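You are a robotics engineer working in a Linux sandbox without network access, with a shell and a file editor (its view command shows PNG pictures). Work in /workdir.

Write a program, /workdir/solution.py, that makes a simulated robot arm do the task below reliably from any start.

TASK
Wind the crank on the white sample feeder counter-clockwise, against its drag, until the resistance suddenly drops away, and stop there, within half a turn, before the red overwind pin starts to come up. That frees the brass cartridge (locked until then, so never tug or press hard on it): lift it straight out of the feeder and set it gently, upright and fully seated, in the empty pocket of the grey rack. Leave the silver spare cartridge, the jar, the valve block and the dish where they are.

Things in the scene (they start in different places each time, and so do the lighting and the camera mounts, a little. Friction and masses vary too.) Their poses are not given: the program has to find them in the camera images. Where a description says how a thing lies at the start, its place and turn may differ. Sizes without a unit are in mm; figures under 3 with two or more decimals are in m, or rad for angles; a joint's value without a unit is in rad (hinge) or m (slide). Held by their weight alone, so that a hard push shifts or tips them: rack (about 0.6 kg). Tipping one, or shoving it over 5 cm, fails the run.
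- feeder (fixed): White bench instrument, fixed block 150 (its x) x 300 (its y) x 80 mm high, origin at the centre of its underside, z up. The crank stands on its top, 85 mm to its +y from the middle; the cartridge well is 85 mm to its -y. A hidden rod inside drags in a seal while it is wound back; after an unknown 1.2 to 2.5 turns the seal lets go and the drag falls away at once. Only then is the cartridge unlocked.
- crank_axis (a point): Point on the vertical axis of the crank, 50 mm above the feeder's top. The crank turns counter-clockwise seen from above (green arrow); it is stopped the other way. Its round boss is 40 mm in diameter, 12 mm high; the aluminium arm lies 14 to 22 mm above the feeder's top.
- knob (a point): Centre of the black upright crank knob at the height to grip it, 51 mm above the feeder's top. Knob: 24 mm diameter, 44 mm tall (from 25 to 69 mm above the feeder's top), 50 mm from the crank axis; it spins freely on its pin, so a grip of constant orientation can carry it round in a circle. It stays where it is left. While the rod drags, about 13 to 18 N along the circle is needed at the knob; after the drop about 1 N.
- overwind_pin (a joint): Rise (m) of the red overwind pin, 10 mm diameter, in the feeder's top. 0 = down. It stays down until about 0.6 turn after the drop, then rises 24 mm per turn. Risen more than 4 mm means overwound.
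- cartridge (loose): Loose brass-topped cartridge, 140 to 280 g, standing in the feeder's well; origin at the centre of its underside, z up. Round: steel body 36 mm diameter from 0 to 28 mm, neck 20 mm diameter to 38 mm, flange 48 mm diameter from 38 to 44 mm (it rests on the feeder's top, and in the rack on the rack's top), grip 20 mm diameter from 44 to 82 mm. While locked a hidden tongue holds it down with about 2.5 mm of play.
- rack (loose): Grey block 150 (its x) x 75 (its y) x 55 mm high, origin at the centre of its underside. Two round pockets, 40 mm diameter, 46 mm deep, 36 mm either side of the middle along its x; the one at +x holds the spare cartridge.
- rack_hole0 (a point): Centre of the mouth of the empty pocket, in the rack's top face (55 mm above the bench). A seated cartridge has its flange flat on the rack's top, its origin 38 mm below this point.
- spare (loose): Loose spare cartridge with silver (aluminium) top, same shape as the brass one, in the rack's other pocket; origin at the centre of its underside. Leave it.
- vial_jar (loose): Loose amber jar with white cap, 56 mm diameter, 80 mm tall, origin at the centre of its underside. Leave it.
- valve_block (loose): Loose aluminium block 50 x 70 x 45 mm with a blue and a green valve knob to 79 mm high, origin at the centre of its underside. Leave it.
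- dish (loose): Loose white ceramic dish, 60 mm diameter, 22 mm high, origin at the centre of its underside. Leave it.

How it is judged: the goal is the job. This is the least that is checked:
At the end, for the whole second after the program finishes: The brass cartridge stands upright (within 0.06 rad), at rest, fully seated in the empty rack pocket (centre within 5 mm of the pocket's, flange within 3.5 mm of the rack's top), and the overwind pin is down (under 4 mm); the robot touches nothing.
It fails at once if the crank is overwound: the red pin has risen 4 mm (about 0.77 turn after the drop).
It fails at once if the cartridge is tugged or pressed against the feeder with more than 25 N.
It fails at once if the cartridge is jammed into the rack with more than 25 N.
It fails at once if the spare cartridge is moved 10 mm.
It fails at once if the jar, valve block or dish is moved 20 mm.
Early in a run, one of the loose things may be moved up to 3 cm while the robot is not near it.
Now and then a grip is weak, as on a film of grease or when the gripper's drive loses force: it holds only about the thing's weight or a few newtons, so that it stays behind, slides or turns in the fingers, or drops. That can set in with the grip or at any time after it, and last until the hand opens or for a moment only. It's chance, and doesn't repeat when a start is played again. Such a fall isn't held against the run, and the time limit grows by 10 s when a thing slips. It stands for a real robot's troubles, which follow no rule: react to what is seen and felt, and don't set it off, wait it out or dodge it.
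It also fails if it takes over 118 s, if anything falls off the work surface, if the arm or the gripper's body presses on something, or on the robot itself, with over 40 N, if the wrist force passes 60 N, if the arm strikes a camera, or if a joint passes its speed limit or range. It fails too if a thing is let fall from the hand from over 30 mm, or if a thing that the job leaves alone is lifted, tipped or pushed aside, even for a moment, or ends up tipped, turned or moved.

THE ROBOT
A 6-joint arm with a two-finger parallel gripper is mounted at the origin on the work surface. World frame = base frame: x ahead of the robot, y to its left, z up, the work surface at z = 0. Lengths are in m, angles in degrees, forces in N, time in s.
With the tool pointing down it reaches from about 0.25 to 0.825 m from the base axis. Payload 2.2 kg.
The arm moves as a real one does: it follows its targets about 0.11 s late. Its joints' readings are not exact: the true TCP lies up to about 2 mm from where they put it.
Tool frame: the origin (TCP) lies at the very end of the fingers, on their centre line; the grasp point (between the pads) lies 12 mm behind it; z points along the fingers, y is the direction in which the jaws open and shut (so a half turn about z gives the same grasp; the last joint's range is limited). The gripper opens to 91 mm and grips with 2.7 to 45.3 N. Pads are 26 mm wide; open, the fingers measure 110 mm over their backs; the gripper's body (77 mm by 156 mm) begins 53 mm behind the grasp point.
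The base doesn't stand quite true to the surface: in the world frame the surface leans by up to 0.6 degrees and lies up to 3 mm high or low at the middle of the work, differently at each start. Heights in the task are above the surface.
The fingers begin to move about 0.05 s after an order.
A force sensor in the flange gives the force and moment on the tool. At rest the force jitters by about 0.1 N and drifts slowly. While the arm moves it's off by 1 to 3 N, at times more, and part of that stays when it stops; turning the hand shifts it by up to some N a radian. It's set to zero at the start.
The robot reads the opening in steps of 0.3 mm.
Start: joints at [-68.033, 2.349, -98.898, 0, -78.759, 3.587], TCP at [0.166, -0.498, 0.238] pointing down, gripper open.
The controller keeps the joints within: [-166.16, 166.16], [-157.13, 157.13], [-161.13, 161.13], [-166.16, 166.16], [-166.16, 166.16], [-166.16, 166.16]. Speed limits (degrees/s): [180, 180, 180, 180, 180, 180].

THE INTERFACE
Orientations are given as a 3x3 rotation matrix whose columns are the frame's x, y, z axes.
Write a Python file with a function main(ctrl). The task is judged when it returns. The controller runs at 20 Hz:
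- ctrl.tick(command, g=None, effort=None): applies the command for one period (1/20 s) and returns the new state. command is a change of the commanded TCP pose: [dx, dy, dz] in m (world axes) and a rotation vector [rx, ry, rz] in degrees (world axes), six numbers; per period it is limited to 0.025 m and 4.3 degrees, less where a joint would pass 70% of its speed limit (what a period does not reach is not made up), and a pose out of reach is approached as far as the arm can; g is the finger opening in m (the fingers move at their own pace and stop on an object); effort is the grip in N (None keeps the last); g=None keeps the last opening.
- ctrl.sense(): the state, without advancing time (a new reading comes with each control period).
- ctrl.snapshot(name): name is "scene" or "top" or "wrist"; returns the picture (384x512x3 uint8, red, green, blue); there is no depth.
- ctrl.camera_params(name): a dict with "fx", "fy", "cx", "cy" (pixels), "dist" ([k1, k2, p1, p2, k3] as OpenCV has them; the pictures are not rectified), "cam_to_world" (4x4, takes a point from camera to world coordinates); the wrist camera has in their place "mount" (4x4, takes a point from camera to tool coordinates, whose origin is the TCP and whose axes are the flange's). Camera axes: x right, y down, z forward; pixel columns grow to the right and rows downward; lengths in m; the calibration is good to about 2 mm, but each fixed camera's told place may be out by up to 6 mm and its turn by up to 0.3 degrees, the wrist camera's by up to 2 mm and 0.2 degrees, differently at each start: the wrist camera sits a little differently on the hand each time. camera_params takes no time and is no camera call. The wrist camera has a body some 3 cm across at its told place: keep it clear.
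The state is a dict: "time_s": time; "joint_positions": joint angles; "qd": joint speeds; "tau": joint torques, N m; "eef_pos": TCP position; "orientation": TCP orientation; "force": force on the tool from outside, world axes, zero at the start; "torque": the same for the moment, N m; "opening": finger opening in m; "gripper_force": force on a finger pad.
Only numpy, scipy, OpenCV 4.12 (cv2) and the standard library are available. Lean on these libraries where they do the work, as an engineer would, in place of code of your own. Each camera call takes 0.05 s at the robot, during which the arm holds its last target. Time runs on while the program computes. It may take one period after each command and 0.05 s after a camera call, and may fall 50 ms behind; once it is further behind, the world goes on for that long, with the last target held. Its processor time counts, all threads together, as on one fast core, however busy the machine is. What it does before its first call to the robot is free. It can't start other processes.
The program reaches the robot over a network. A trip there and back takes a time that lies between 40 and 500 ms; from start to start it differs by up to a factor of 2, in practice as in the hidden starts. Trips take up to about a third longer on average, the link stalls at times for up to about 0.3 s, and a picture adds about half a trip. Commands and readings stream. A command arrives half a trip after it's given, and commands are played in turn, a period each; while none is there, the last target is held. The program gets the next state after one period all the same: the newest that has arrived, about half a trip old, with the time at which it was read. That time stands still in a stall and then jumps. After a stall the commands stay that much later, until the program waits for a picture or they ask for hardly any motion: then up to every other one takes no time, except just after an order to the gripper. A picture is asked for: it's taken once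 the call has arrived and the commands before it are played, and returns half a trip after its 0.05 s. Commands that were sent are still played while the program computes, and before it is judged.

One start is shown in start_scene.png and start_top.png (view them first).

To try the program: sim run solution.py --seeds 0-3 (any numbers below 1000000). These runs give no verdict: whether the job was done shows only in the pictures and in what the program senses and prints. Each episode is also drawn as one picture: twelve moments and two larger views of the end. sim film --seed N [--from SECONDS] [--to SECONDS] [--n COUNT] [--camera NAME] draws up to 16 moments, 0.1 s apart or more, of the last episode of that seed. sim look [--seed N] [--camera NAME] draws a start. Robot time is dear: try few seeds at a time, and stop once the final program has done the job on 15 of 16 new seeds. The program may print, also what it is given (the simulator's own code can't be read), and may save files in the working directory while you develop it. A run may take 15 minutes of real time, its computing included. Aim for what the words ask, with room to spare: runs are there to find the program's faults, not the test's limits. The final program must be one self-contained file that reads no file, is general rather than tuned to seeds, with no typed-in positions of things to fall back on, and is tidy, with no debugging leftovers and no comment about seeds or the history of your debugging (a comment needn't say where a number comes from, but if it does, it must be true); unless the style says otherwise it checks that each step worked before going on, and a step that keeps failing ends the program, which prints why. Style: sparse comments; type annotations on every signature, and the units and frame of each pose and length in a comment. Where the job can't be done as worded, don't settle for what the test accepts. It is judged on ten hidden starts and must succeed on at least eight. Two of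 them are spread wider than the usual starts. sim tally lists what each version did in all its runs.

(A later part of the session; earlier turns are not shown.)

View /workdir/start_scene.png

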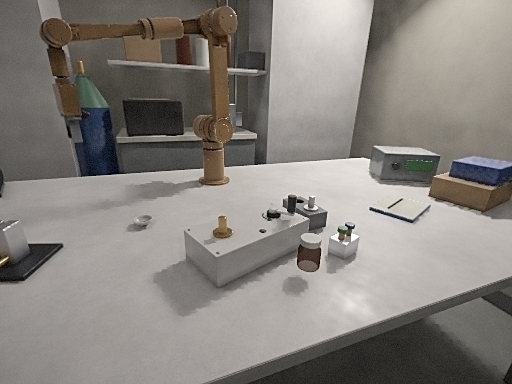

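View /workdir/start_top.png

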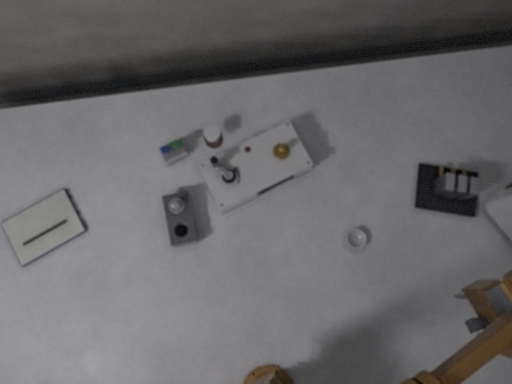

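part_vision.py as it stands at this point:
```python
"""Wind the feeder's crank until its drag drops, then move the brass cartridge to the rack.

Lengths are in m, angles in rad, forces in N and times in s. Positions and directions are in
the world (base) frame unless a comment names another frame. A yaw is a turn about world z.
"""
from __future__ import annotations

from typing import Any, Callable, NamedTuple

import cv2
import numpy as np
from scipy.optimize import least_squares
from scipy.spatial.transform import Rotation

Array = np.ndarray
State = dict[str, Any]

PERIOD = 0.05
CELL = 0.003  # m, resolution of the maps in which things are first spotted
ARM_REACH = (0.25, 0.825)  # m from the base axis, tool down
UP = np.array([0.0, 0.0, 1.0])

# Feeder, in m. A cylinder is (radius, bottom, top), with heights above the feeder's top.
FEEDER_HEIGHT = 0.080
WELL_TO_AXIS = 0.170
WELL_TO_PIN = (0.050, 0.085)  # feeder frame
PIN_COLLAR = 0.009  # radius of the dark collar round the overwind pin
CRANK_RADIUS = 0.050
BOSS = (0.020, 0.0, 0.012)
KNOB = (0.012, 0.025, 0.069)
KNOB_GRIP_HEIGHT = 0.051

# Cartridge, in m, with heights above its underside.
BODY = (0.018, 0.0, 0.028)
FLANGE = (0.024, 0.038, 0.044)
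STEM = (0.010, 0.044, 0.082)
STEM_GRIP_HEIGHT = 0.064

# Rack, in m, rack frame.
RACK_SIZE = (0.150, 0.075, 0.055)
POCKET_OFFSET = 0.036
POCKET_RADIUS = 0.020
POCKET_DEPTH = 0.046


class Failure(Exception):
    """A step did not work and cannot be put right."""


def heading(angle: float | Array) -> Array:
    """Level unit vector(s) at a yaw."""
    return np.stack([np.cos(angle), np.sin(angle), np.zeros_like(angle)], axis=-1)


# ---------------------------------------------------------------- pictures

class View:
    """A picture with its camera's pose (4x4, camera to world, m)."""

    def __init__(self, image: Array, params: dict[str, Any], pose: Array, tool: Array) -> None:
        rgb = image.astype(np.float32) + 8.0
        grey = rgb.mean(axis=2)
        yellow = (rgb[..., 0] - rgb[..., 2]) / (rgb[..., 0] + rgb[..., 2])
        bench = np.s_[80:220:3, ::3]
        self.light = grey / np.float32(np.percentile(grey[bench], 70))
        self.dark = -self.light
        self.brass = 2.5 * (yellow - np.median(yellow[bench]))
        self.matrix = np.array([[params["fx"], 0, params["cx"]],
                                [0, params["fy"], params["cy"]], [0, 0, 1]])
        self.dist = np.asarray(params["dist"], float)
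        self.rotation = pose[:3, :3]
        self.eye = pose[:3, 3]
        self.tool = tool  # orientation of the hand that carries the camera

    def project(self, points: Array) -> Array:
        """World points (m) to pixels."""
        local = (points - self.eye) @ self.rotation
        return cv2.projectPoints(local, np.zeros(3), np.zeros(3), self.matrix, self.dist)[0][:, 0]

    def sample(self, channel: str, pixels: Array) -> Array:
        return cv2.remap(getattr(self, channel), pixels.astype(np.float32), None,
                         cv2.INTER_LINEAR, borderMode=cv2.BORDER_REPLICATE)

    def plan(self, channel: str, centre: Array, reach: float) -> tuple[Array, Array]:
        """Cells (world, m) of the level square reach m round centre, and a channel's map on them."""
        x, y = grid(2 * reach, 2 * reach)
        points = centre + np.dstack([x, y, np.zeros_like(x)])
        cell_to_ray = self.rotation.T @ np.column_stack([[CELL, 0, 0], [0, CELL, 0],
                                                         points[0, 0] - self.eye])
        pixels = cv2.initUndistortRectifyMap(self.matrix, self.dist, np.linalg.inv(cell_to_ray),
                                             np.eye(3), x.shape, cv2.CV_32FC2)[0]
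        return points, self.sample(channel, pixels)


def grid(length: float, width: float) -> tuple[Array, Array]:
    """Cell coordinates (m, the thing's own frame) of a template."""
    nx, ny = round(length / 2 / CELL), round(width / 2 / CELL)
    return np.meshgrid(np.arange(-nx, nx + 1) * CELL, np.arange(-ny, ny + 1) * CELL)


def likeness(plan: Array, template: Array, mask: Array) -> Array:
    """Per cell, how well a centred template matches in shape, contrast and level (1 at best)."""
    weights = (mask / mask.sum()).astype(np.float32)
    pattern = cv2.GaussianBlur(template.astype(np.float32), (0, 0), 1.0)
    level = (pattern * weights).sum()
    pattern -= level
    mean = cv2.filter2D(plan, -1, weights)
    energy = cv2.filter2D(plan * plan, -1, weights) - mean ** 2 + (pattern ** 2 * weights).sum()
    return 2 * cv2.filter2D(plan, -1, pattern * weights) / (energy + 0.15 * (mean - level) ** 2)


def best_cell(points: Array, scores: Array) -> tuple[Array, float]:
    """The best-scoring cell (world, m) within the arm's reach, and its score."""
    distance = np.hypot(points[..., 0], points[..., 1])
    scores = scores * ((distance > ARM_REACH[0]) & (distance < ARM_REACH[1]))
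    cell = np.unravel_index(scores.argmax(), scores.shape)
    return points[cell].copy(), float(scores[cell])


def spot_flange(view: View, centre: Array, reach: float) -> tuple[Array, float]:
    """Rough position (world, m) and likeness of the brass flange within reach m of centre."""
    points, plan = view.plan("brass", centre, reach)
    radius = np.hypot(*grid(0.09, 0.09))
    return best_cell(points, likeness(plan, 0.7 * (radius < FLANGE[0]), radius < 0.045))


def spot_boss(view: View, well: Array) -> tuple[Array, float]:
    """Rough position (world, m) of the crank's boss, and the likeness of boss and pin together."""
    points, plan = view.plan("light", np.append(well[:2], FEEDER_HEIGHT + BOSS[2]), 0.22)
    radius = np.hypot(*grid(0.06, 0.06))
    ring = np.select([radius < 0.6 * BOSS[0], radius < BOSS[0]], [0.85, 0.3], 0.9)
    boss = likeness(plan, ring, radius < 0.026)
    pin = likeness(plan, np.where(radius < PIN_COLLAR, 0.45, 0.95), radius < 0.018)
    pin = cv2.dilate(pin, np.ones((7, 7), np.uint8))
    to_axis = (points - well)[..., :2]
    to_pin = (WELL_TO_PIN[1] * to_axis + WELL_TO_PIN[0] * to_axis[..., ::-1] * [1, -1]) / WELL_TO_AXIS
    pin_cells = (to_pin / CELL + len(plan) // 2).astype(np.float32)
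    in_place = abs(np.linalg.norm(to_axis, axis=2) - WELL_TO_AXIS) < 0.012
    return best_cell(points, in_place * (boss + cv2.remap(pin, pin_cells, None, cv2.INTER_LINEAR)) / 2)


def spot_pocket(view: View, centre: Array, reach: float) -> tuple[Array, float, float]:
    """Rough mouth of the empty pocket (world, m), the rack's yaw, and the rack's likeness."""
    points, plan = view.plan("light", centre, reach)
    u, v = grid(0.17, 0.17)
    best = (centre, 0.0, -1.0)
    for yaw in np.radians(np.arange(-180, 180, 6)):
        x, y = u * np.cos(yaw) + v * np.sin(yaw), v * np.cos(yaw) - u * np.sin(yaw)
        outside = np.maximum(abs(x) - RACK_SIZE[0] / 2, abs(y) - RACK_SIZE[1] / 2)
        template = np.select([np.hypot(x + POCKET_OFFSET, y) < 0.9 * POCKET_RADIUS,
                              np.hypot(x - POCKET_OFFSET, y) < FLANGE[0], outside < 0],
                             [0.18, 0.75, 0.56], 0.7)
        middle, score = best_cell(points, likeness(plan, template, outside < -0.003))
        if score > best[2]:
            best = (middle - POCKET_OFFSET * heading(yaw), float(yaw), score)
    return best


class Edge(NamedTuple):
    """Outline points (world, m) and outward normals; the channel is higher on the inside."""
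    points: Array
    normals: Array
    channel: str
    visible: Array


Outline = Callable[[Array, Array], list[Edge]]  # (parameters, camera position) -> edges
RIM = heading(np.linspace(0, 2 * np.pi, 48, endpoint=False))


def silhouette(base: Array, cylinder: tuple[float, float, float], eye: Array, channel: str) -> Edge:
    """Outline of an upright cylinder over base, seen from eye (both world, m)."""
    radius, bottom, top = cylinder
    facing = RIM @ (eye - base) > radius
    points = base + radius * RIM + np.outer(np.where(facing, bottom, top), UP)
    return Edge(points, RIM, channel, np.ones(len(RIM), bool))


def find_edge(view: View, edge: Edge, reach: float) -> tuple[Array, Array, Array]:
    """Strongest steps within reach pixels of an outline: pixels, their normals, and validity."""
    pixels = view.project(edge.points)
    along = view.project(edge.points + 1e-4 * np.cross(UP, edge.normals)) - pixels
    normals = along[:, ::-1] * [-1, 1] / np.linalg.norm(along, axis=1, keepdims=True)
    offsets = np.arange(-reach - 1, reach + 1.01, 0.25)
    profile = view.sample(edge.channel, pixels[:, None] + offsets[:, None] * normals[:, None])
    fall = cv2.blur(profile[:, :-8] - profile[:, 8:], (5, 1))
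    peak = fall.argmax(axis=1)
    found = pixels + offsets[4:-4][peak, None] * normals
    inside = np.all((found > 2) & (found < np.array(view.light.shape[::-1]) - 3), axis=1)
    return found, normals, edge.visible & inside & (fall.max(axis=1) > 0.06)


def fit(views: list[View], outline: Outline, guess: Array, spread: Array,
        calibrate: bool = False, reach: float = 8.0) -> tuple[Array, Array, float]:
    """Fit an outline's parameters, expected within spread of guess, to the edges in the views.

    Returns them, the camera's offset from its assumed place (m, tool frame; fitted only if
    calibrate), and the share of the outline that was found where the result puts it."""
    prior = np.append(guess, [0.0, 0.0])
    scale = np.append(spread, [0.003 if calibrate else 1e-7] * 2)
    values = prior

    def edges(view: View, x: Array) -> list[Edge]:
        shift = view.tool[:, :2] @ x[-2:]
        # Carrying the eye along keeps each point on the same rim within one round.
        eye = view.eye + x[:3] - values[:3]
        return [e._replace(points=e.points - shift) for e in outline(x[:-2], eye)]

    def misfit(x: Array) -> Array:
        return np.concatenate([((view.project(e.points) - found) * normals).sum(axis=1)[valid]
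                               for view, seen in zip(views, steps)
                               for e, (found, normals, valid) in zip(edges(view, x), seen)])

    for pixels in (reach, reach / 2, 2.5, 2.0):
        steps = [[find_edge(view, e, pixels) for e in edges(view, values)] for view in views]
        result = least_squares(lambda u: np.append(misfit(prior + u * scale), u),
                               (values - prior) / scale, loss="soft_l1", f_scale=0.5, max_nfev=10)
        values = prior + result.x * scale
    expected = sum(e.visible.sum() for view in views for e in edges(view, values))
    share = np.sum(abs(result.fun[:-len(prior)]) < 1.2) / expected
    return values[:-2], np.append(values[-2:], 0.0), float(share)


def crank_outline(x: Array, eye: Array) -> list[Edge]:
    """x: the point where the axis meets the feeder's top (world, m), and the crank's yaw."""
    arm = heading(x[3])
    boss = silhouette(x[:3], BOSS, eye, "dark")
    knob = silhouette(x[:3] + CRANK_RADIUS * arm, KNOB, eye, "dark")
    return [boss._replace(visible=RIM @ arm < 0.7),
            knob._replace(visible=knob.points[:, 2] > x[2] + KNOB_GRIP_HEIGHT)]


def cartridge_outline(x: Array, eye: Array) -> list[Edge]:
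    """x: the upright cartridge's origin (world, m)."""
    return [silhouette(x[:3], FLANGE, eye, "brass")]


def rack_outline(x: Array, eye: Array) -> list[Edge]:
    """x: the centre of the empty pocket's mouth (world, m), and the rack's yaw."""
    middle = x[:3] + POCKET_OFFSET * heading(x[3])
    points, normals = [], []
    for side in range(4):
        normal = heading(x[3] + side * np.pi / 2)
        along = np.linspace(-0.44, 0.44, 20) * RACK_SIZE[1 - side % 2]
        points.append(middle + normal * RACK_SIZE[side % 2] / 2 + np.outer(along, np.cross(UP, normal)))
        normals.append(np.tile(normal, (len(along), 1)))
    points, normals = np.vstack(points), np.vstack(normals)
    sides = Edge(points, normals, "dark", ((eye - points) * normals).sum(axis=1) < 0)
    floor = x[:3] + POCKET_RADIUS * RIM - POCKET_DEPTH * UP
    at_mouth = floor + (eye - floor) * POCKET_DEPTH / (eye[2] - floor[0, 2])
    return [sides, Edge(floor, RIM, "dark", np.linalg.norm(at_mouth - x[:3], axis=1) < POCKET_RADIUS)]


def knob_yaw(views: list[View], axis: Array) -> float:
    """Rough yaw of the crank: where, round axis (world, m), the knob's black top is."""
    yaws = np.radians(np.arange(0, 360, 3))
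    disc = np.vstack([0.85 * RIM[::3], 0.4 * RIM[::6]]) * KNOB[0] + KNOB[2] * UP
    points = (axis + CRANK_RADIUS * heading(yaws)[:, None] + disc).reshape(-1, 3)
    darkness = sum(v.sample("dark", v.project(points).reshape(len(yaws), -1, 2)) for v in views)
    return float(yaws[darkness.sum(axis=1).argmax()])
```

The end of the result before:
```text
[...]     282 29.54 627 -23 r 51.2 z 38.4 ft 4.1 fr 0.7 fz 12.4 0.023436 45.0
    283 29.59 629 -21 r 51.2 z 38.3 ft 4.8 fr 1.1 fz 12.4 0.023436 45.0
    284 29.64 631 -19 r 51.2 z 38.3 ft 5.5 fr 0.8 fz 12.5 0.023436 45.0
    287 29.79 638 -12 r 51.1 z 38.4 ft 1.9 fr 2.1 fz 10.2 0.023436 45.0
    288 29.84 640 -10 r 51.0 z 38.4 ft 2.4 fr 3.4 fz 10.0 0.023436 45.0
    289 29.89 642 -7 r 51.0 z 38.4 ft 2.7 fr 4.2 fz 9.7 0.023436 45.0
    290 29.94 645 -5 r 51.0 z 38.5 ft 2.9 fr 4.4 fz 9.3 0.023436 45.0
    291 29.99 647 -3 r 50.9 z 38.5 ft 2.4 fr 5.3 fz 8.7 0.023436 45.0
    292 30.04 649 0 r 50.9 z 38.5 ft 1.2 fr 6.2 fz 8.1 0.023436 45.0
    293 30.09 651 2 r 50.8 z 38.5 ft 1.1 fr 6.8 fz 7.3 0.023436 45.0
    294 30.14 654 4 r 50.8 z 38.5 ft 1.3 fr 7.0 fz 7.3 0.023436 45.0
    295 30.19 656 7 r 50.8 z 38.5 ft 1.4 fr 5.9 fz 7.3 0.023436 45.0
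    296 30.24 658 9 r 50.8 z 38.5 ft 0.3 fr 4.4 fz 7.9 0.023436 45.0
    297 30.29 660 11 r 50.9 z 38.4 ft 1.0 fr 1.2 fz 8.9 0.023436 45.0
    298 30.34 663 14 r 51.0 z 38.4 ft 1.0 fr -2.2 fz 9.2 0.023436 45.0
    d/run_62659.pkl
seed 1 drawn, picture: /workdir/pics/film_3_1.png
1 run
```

```bash
cd /workdir; cat > plot.py <<'E'
import pickle,sys,cv2,numpy as np
def plot(t,rows,name='m.png',W=1600,H=190):
    out=[]
    for title,ys in rows:
        im=np.full((H,W,3),255,np.uint8);ys=np.atleast_2d(np.array(ys,float));lo,hi=ys.min(),ys.max()+1e-9
        X=lambda q:60+(q-t[0])/(t[-1]-t[0])*(W-70);Y=lambda q:H-14-(q-lo)/(hi-lo)*(H-28)
        for q in np.linspace(lo,hi,5): cv2.line(im,(60,int(Y(q))),(W,int(Y(q))),(225,)*3);cv2.putText(im,'%.2f'%q,(0,int(Y(q))+4),0,.4,(0,0,0))
        for q in np.arange(np.ceil(t[0]),t[-1],max(1,int((t[-1]-t[0])/25))): cv2.line(im,(int(X(q)),0),(int(X(q)),H),(225,)*3);cv2.putText(im,'%d'%q,(int(X(q)),H-2),0,.4,(0,0,0))
        for y,c in zip(ys,[(0,0,220),(0,150,0),(220,0,0),(0,0,0)]): cv2.polylines(im,[np.c_[X(t),Y(y)].astype(np.int32)],False,c,1,16)
        cv2.putText(im,title,(70,12),0,.5,(0,0,0));out.append(im)
    cv2.imwrite(name,np.vstack(out))
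def load(f,a=0,b=1e9):
    D=pickle.load(open(f,'rb'));L=[l for l in D['log'] if a<=l[3]['time_s']<=b]
    S={k:np.array([l[3][k] for l in L]) for k in L[0][3]};S['cmd']=np.array([l[0] for l in L]);return D,S
if __name__=='__main__':
    D,S=load(sys.argv[1],float(sys.argv[2]),float(sys.argv[3]))
    plot(S['time_s'],[('force',S['force'].T),('torque',S['torque'].T),('z, cmd z',[S['eef_pos'][:,2]*1e3,S['cmd'][:,2]*1e3]),('xy err',np.clip((S['eef_pos']-S['cmd']).T*1e3,-4,4)),('opening',S['opening']*1e3),('gf',S['gripper_force'])])
E
python3 -c "
from plot import *
D,S=load('d/run_62659.pkl',10,33)
d=S['eef_pos']-[.5561,.0408,.0774];a=np.arctan2(d[:,1],d[:,0]);i=np.searchsorted(S['time_s'],11.5);F=S['force']-S['force'][i]
ft=F[:,0]*np.sin(a)-F[:,1]*np.cos(a);fr=F[:,0]*np.cos(a)+F[:,1]*np.sin(a)
plot(S['time_s'],[('ft',ft),('fr fz',[fr,F[:,2]]),('w',np.degrees(np.gradient(np.unwrap(a)))*20),('tq',S['torque'].T),('z',[np.clip(d[:,2]*1e3,0,41),np.clip(S['cmd'][:,2]*1e3-77.4,0,41)]),('tilt',np.degrees(S['orientation'][:,:2,2].T))])"
```

View /workdir/m.png

View /workdir/pics/film_3_1.png

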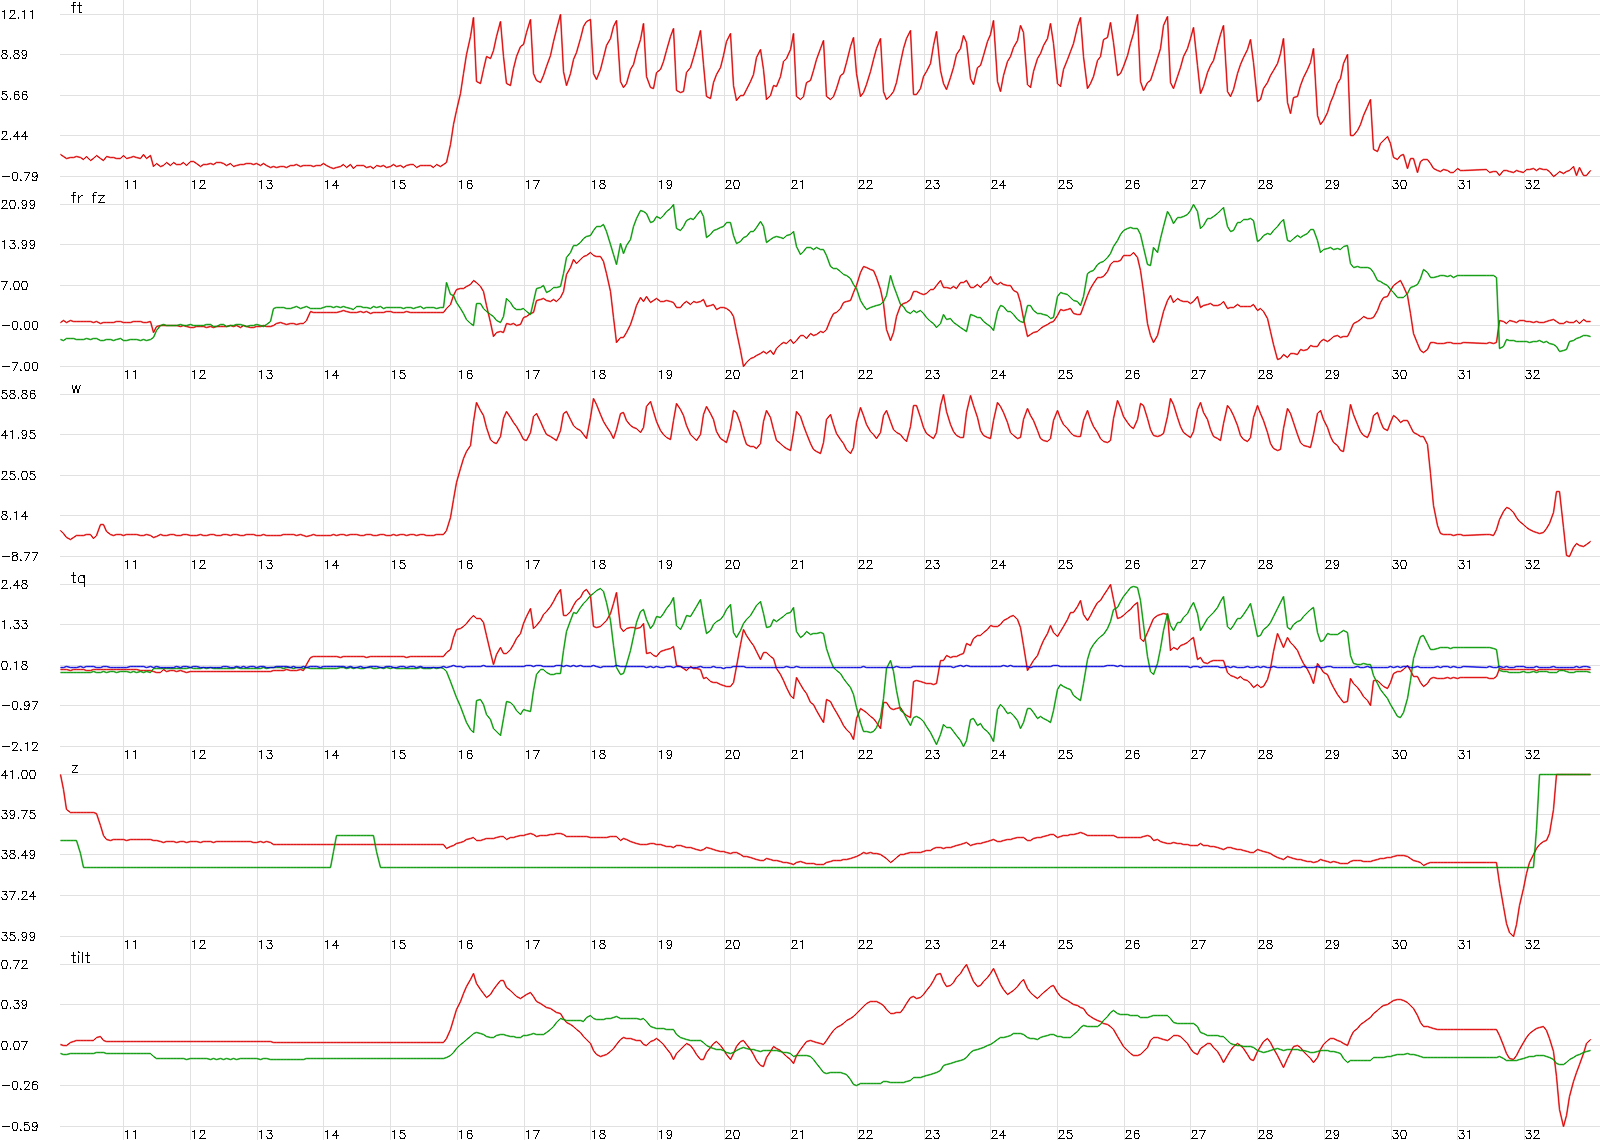

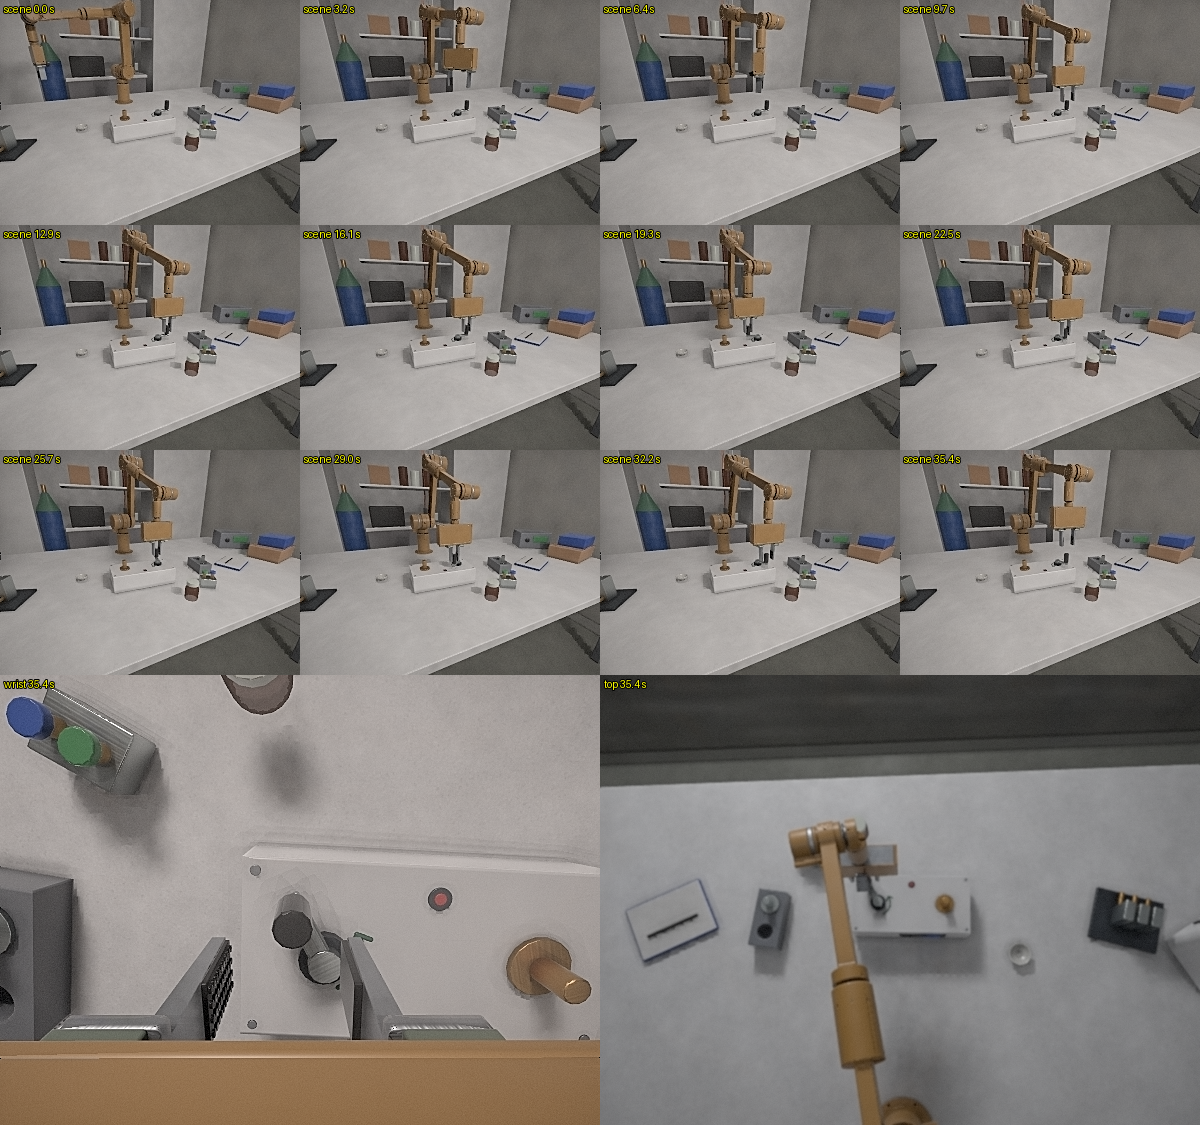

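```bash
cd /workdir; cat > part_task.py <<'E'


# ---------------------------------------------------------------- the crank

PAD_SETBACK = 0.012  # m from the TCP back to the grasp point
OPEN = 0.055  # m between the fingers
FIRM, GENTLE = 45.0, 7.0  # grips, N; the gentle one slides before it can tug or jam the cartridge
DRAG_WINDOW = np.radians(24)


class Drag:
    """The force along the crank's circle, recorded against the angle wound."""

    def __init__(self) -> None:
        self.angles: list[float] = []
        self.forces: list[float] = []
        self.level = 0.0
        self.recent = np.inf
        self.wound = 0.0
        self.free = 0.0  # angle wound since the drag fell away

    def restart(self) -> None:
        self.angles, self.forces, self.recent = [], [], np.inf

    def add(self, advance: float, force: float) -> None:
        self.wound += advance
        if self.angles and self.wound < self.angles[-1] + 0.008:
            return
        self.angles.append(self.wound)
        self.forces.append(force)
        if self.wound - self.angles[0] > 1.2 * DRAG_WINDOW:
            window = self.wound - np.linspace(0, DRAG_WINDOW, 25)
            self.recent = np.interp(window, self.angles, self.forces).mean()
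            self.level = max(self.level, self.recent)
            if self.recent > 0.6 * self.level:
                self.free = 0.0
        self.free += self.wound - self.angles[-2:][0]

    @property
    def fading(self) -> bool:
        return self.recent < 0.6 * self.level

    @property
    def gone(self) -> bool:
        return self.recent < max(2.5, 0.28 * self.level)


def locate_crank(robot: Robot, well: Array, axis: Array) -> Array:
    """Crank parameters (see crank_outline) from rough positions of well and axis (world, m).

    The hand is turned between the pictures, which also shows where the camera sits on it."""
    views = []
    for yaw, back, height in ((-1.1, 0.0, 0.13), (1.1, 0.0, 0.12), (0.0, 0.03, 0.105)):
        robot.move(np.array([axis[0] - back, axis[1], FEEDER_HEIGHT + height]), pointing_down(yaw))
        views.append(robot.look())
    radius = np.hypot(*grid(0.06, 0.06))
    points, plan = views[-1].plan("light", axis, 0.05)
    near = np.linalg.norm(points - axis, axis=2) < 0.03
    axis, _ = best_cell(points, boss_likeness(plan) * near)
    axis[2] = FEEDER_HEIGHT
    crank, offset, share = fit(views, crank_outline, np.append(axis, knob_yaw(views, axis)),
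                               np.array([0.01, 0.01, 0.004, 0.2]), calibrate=True)
    print("crank", crank, offset, share, robot.delay)
    if share < 0.6:
        raise Failure("the crank could not be made out in the wrist pictures")
    robot.mount[:3, 3] += offset
    return crank


def find_knob(robot: Robot, crank: Array) -> Array:
    """Crank parameters with the yaw measured afresh."""
    robot.move(crank[:3] + [-0.03, 0.0, 0.105])
    views = [robot.look()]
    seen, _, share = fit(views, crank_outline, np.append(crank[:3], knob_yaw(views, crank[:3])),
                         np.array([0.001, 0.001, 0.0005, 0.2]))
    print("knob", seen, share)
    if share < 0.5:
        raise Failure("the crank's knob could not be found again")
    return np.append(crank[:3], seen[3])


def wrap(angle: float) -> float:
    return (angle + np.pi) % (2 * np.pi) - np.pi


def turn_knob(robot: Robot, yaw: float, tare: Array, drag: Drag) -> tuple[bool, float]:
    """Carry the gripped knob round from yaw until the drag is gone or the grip goes wrong.

    Returns whether the grip held, and the yaw the hand got to."""
    centre = robot.position - CRANK_RADIUS * heading(yaw)
    width = robot.state["opening"]
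    cruise = float(np.clip(0.5 / robot.delay, 0.75, 1.0))
    aim, rate, give = yaw, 0.0, np.zeros(2)  # give: radial and vertical yield, m
    idle = 0.0
    drag.restart()
    while idle < robot.delay + 0.1:
        wanted = 0.0 if drag.gone else 0.5 if drag.fading else cruise
        rate += np.clip(wanted - rate, -0.25, 0.1)
        aim += rate * PERIOD
        idle = idle + PERIOD if drag.gone else 0.0
        if not robot.step(centre + (CRANK_RADIUS + give[0]) * heading(aim) + give[1] * UP):
            continue
        arm, force = robot.position - centre, robot.force - tare
        advance = wrap(np.arctan2(arm[1], arm[0]) - yaw)
        yaw += advance
        stray = np.array([np.hypot(arm[0], arm[1]) - CRANK_RADIUS, arm[2]])
        strain = np.array([force @ heading(yaw), force[2]])
        if (abs(robot.state["opening"] - width) > 0.002 or max(abs(stray)) > 0.004
                or np.linalg.norm(force) > 38.0):
            print("grip wrong", robot.time, robot.state["opening"], stray, force)
            return False, yaw
        give += 0.25 * (stray + 6e-5 * strain - give)
        drag.add(advance, -force @ heading(yaw + np.pi / 2))
        if drag.wound > 3.2 * 2 * np.pi:
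            raise Failure("the crank's drag had not dropped after three turns")
        if drag.free > np.radians(120):
            break
    return True, yaw


def wind(robot: Robot, crank: Array, drag: Drag) -> Array:
    """Wind until the drag drops, regripping if the knob slips; returns the crank's parameters."""
    for _ in range(5):
        grasp = crank[:3] + CRANK_RADIUS * heading(crank[3]) + (KNOB_GRIP_HEIGHT - PAD_SETBACK) * UP
        robot.step(g=OPEN, effort=FIRM)
        robot.move(grasp + 0.055 * UP)
        robot.move(grasp, speed=0.07)
        robot.settle()
        tare = robot.mean_force()
        held, yaw = abs(robot.grip(0.0, GENTLE) - 2 * KNOB[0]) < 0.003, crank[3]
        if held:
            robot.step(effort=FIRM)
            held, yaw = turn_knob(robot, yaw, tare, drag)
        robot.grip(OPEN, FIRM)
        robot.move(robot.target + 0.06 * UP)
        crank = find_knob(robot, crank)
        lag = wrap(yaw - crank[3])
        print("wound", robot.time, np.degrees([drag.wound, drag.free, lag]), drag.level, drag.recent)
        # A knob sliding out of the fingers feels like the drop, but it gets left behind.
        if held and abs(lag) < np.radians(6):
            print(f"drag of {drag.level:.0f} N gone after {drag.wound / (2 * np.pi):.2f} turns")
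            return crank
        drag.free = max(0.0, drag.free - max(lag, 0.0))
        print("the knob slipped; gripping it again")
    raise Failure("the knob kept slipping out of the fingers")


# ---------------------------------------------------------------- the cartridge

def look_down_on(robot: Robot, point: Array, height: float, aside: float = 0.0) -> View:
    """Picture with the camera over point (world, m), aside m along y, and the TCP at z = height."""
    camera = robot.attitude @ robot.mount[:3, 3]
    robot.move(np.array([point[0] - camera[0], point[1] - camera[1] + aside, height]))
    return robot.look()


def locate_rack(robot: Robot, pocket: Array) -> Array:
    """Rack parameters (see rack_outline) from a rough position of the pocket (world, m)."""
    far = look_down_on(robot, pocket + [0.06, 0.0, 0.0], 0.19, -0.03)
    pocket, yaw, score = spot_pocket(far, pocket, 0.17)
    spread = np.array([0.01, 0.01, 0.003, 0.1])
    rack, _, share = fit([far], rack_outline, np.append(pocket, yaw), spread)
    print("rack far", pocket, score, rack, share)
    near = look_down_on(robot, rack[:3] + [0.01, 0.0, 0.0], 0.125)
    print("rack near", fit([near], rack_outline, rack, spread, reach=5.0))
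    rack, _, share = fit([far, near], rack_outline, rack, spread, reach=5.0)
    print("rack", rack, share)
    if share < 0.55:
        raise Failure("the rack could not be made out in the wrist pictures")
    robot.move(np.append(robot.target[:2], 0.18))
    return rack


def main(ctrl: Any) -> None:
    robot = Robot(ctrl)
    top = robot.overview()
    well, s1 = spot_flange(top, np.array([0.3, 0.0, FEEDER_HEIGHT + 0.01]), 0.7)
    axis, s2 = spot_boss(top, well)
    pocket, _, s3 = spot_pocket(top, np.array([0.3, 0.0, RACK_SIZE[2]]), 0.7)
    print(s1, s2, s3)
    crank = wind(robot, locate_crank(robot, well, axis), Drag())
    robot.step(g=0.09)
    rack = locate_rack(robot, pocket)
    a = look_down_on(robot, well, 0.18, 0.07)
    well, s = spot_flange(a, well, 0.1)
    b = look_down_on(robot, well + [0.01, 0, 0], 0.15)
    sp = np.array([.01, .01, .004])
    g = np.append(well[:2], crank[2] - .038)
    c, _, sh = fit([a, b], cartridge_outline, g, sp)
    print("cart", c, sh, s, fit([b], cartridge_outline, g, sp))
    grasp = c + (STEM_GRIP_HEIGHT - PAD_SETBACK) * UP
    robot.step(g=OPEN)
    robot.move(grasp + .05 * UP); robot.move(grasp, speed=.07); robot.settle()
    tare = robot.mean_force()
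    def show(n):
        v = robot.look(); q = fit([v], cartridge_outline, robot.position - .052 * UP, sp)
        print(n, robot.time, robot.position, q[0] - robot.position, q[2], robot.force - tare, robot.state['opening'])
    show('open'); robot.grip(0, GENTLE); show('gripped')
    off = c - robot.position; off[1] = 0
    robot.move(robot.target + .006 * UP, speed=.01); robot.settle(); show('test')
    robot.move(robot.target + .05 * UP, speed=.05); robot.step(effort=FIRM); show('lifted')
    robot.move(np.append(robot.target[:2], .22)); p = rack[:3] - off
    robot.move(np.append(p[:2], .22), speed=.2); robot.move(p + .006 * UP, speed=.1); robot.step(effort=GENTLE); show('hover'); print(p)
    robot.trim(p + .006 * UP); show('trim')
    robot.move(robot.target - .01 * UP, speed=.015); robot.settle(); show('in')
    if (robot.force - tare)[2] < 1:
        robot.move(robot.target - .03 * UP, speed=.03); show('deep')
        robot.move(robot.target - .008 * UP, speed=.006); robot.settle(); show('seat')
    robot.grip(OPEN, GENTLE); robot.move(robot.target + .07 * UP)
    print(fit([look_down_on(robot, rack[:3] + [.01, 0, 0], .125)], cartridge_outline, rack[:3] - .038 * UP, sp))
E
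python3 - <<'E'
s=open('/workdir/part_vision.py').read()
s=s.replace('''    ring = np.select([radius < 0.6 * BOSS[0], radius < BOSS[0]], [0.85, 0.3], 0.9)
    boss = likeness(plan, ring, radius < 0.026)
''','''    boss = boss_likeness(plan)
''').replace('''def spot_boss(''','''def boss_likeness(plan: Array) -> Array:
    """The boss shows as a dark ring round the arm's bright hub."""
    radius = np.hypot(*grid(0.06, 0.06))
    ring = np.select([radius < 0.6 * BOSS[0], radius < BOSS[0]], [0.85, 0.3], 0.9)
    return likeness(plan, ring, radius < 0.026)


def spot_boss(''')
open('/workdir/part_vision.py','w').write(s)
E
cat > sheet.py <<'E'
import pickle,sys,cv2,numpy as np
D=pickle.load(open(sys.argv[1],'rb'));ims=[]
for i,(n,im,s) in enumerate(D['pics']):
    im=im[...,::-1].copy();cv2.putText(im,'%d %.1f'%(i,s['time_s']),(5,375),0,.6,(0,255,255));ims.append(im)
ims=ims[int(sys.argv[2]):][:12]
while len(ims)%3: ims.append(ims[0]*0)
cv2.imwrite('s.png',np.vstack([np.hstack(ims[i:i+3]) for i in range(0,len(ims),3)]))
E
cat part_vision.py part_robot.py part_task.py part_log.py > dev.py; sim run dev.py --seeds 2-3
```

```text
seed 2: ran (67.27 s, 2.05 s of it while the program computed)
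  peaks (forces smoothed over 0.04 s; joint_speed as a share of its limit): {'wrist_N': 18.59, 'joint_speed': 0.45}
  printed:
    0.968960702419281 0.7375595569610596 0.8030369877815247
    crank [0.5638 0.0704 0.0767 0.2046] [ 0.0018 -0.0013  0.    ] 0.9141414141414141 0.27113333333333284
    knob [0.5633 0.0701 0.0757 1.5344] 0.9841269841269841
    wound 30.5167 [781.8474  34.3034 -14.3442] 9.239652612497935 -0.7796449008985249
    the knob slipped; gripping it again
    knob [0.5632 0.0701 0.0762 2.3959] 0.7903225806451613
    wound 36.9833 [831.2106  83.6663   0.0013] 9.239652612497935 1.22296481218702
    drag of 9 N gone after 2.31 turns
    rack far [0.573 0.336 0.055] 0.7326582074165344 [ 0.5714  0.3361  0.0566 -0.0687] 0.8365384615384616
    rack near (array([ 0.5713,  0.336 ,  0.0558, -0.0697]), array([ 0., -0.,  0.]), 0.65625)
    rack [ 0.5714  0.336   0.0565 -0.0684] 0.7327586206896551
    cart [ 0.5351 -0.0975  0.0382] 0.96875 0.9705667495727539 (array([ 0.5352, -0.0977,  0.0388]), array([-0.,  0.,  0.]), 0.9583333333333334)
    open 46.9417 [ 0.5354 -0.0977  0.091 ] [-0.0016  0.0005 -0.054 ] 0.7916666666666666 [ 0.1353 -0.0018 -0.0027] 0.054936
    gripped 48.3083 [ 0.5346 -0.0979  0.0904] [-0.0009 -0.     -0.0536] 0.5833333333333334 [-0.0982 -0.4386 -0.1917] 0.019656
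    test 50.075 [ 0.5349 -0.0979  0.0969] [-0.0024 -0.0004 -0.0593] 0.4583333333333333 [-0.4618  0.3206 -2.5953] 0.019656
    lifted 51.7917 [ 0.5352 -0.0979  0.147 ] [-0.0045 -0.0004 -0.0622] 0.3958333333333333 [ 0.0109  0.352  -3.0199] 0.019152
    hover 56.3667 [0.5712 0.3355 0.1155] [-0.0025 -0.0002 -0.057 ] 0.5208333333333334 [-0.4713  0.2692 -2.2264] 0.019656
    [0.5709 0.336  0.1087]
    trim 57.4833 [0.5704 0.3359 0.1141] [-0.0023 -0.0001 -0.0562] 0.5416666666666666 [-0.1424  0.083  -2.5674] 0.019656
    in 59.2 [0.5708 0.3361 0.1046] [-0.0022 -0.0002 -0.0555] 0.5208333333333334 [-0.1648  0.2614 -2.411 ] 0.019656
    deep 60.8667 [0.5708 0.3361 0.0747] [-0.0007 -0.0009 -0.0532] 0.5833333333333334 [-0.2113  0.2113 -1.965 ] 0.019656
    seat 63.2333 [0.5713 0.3364 0.0686] [-0.0023 -0.     -0.0582] 0.4791666666666667 [-2.2109 -1.043   7.4508] 0.019656
    (array([0.5719, 0.3361, 0.0244]), array([-0., -0.,  0.]), 1.0)
    d/run_68621.pkl
seed 3: ran (59.43 s, 1.93 s of it while the program computed)
  peaks (forces smoothed over 0.04 s; joint_speed as a share of its limit): {'wrist_N': 20.02, 'joint_speed': 0.45}
  printed:
    0.9772632718086243 0.7291457056999207 0.7676211595535278
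    crank [0.5762 0.0322 0.0756 5.5353] [-0.0003 -0.0008  0.    ] 0.9487179487179487 0.3210999999999997
    knob [0.5756 0.0316 0.0755 4.3061] 0.9516129032258065
    wound 27.9 [647.9104  37.931   -1.6616] 9.42122739579804 1.660653493623794
    drag of 9 N gone after 1.80 turns
    rack far [0.58   0.2888 0.055 ] 0.6706703305244446 [0.5787 0.2896 0.0554 0.1173] 0.9058823529411765
    rack near (array([0.5788, 0.2892, 0.0557, 0.1152]), array([-0.,  0.,  0.]), 0.59375)
    rack [0.5788 0.2893 0.0556 0.1169] 0.7370892018779343
    cart [ 0.567  -0.1381  0.0368] 1.0 0.9711664915084839 (array([ 0.5672, -0.1381,  0.0382]), array([ 0., -0.,  0.]), 0.9583333333333334)
    open 38.15 [ 0.5673 -0.1384  0.0896] [-0.0018  0.0005 -0.0528] 0.7916666666666666 [-0.009   0.0419 -0.0408] 0.054936
    gripped 39.6417 [ 0.5666 -0.1382  0.0889] [-0.0006  0.     -0.0507] 0.5208333333333334 [-0.0357 -0.1499 -0.3193] 0.019656
    test 41.5333 [ 0.5669 -0.1385  0.0955] [-0.001  -0.0001 -0.0489] 0.3958333333333333 [-0.5065  0.1754 -3.1081] 0.019656
    lifted 43.3333 [ 0.5671 -0.1386  0.1457] [-0.0018 -0.0002 -0.0512] 0.625 [-0.2717 -0.2225 -3.2112] 0.019152
    hover 47.975 [0.5784 0.2889 0.1145] [-0.0018 -0.0001 -0.0524] 0.625 [-0.3638 -0.1377 -2.505 ] 0.019656
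    [0.5783 0.2893 0.1077]
    trim 49.2667 [0.5779 0.2892 0.1132] [-0.0019 -0.0002 -0.0532] 0.5625 [-0.1147  0.2285 -2.5195] 0.019656
    in 51.1083 [0.5782 0.2893 0.1037] [-0.0033 -0.0003 -0.0585] 0.625 [-0.3312  0.0574 -2.5298] 0.019656
    deep 52.8583 [0.5782 0.2894 0.0738] [-0.0013  0.     -0.0528] 0.4166666666666667 [-0.2702 -0.0139 -2.3266] 0.019656
    seat 55.35 [0.5783 0.2892 0.0658] [-0.0012  0.0001 -0.0533] 0.5416666666666666 [-0.1233 -0.216  -2.1061] 0.019656
    (array([0.5785, 0.2878, 0.0164]), array([-0., -0.,  0.]), 0.875)
    d/run_82893.pkl
seed 2 drawn, picture: /workdir/pics/film_5_2.png
seed 3 drawn, picture: /workdir/pics/film_5_3.png
2 run
```

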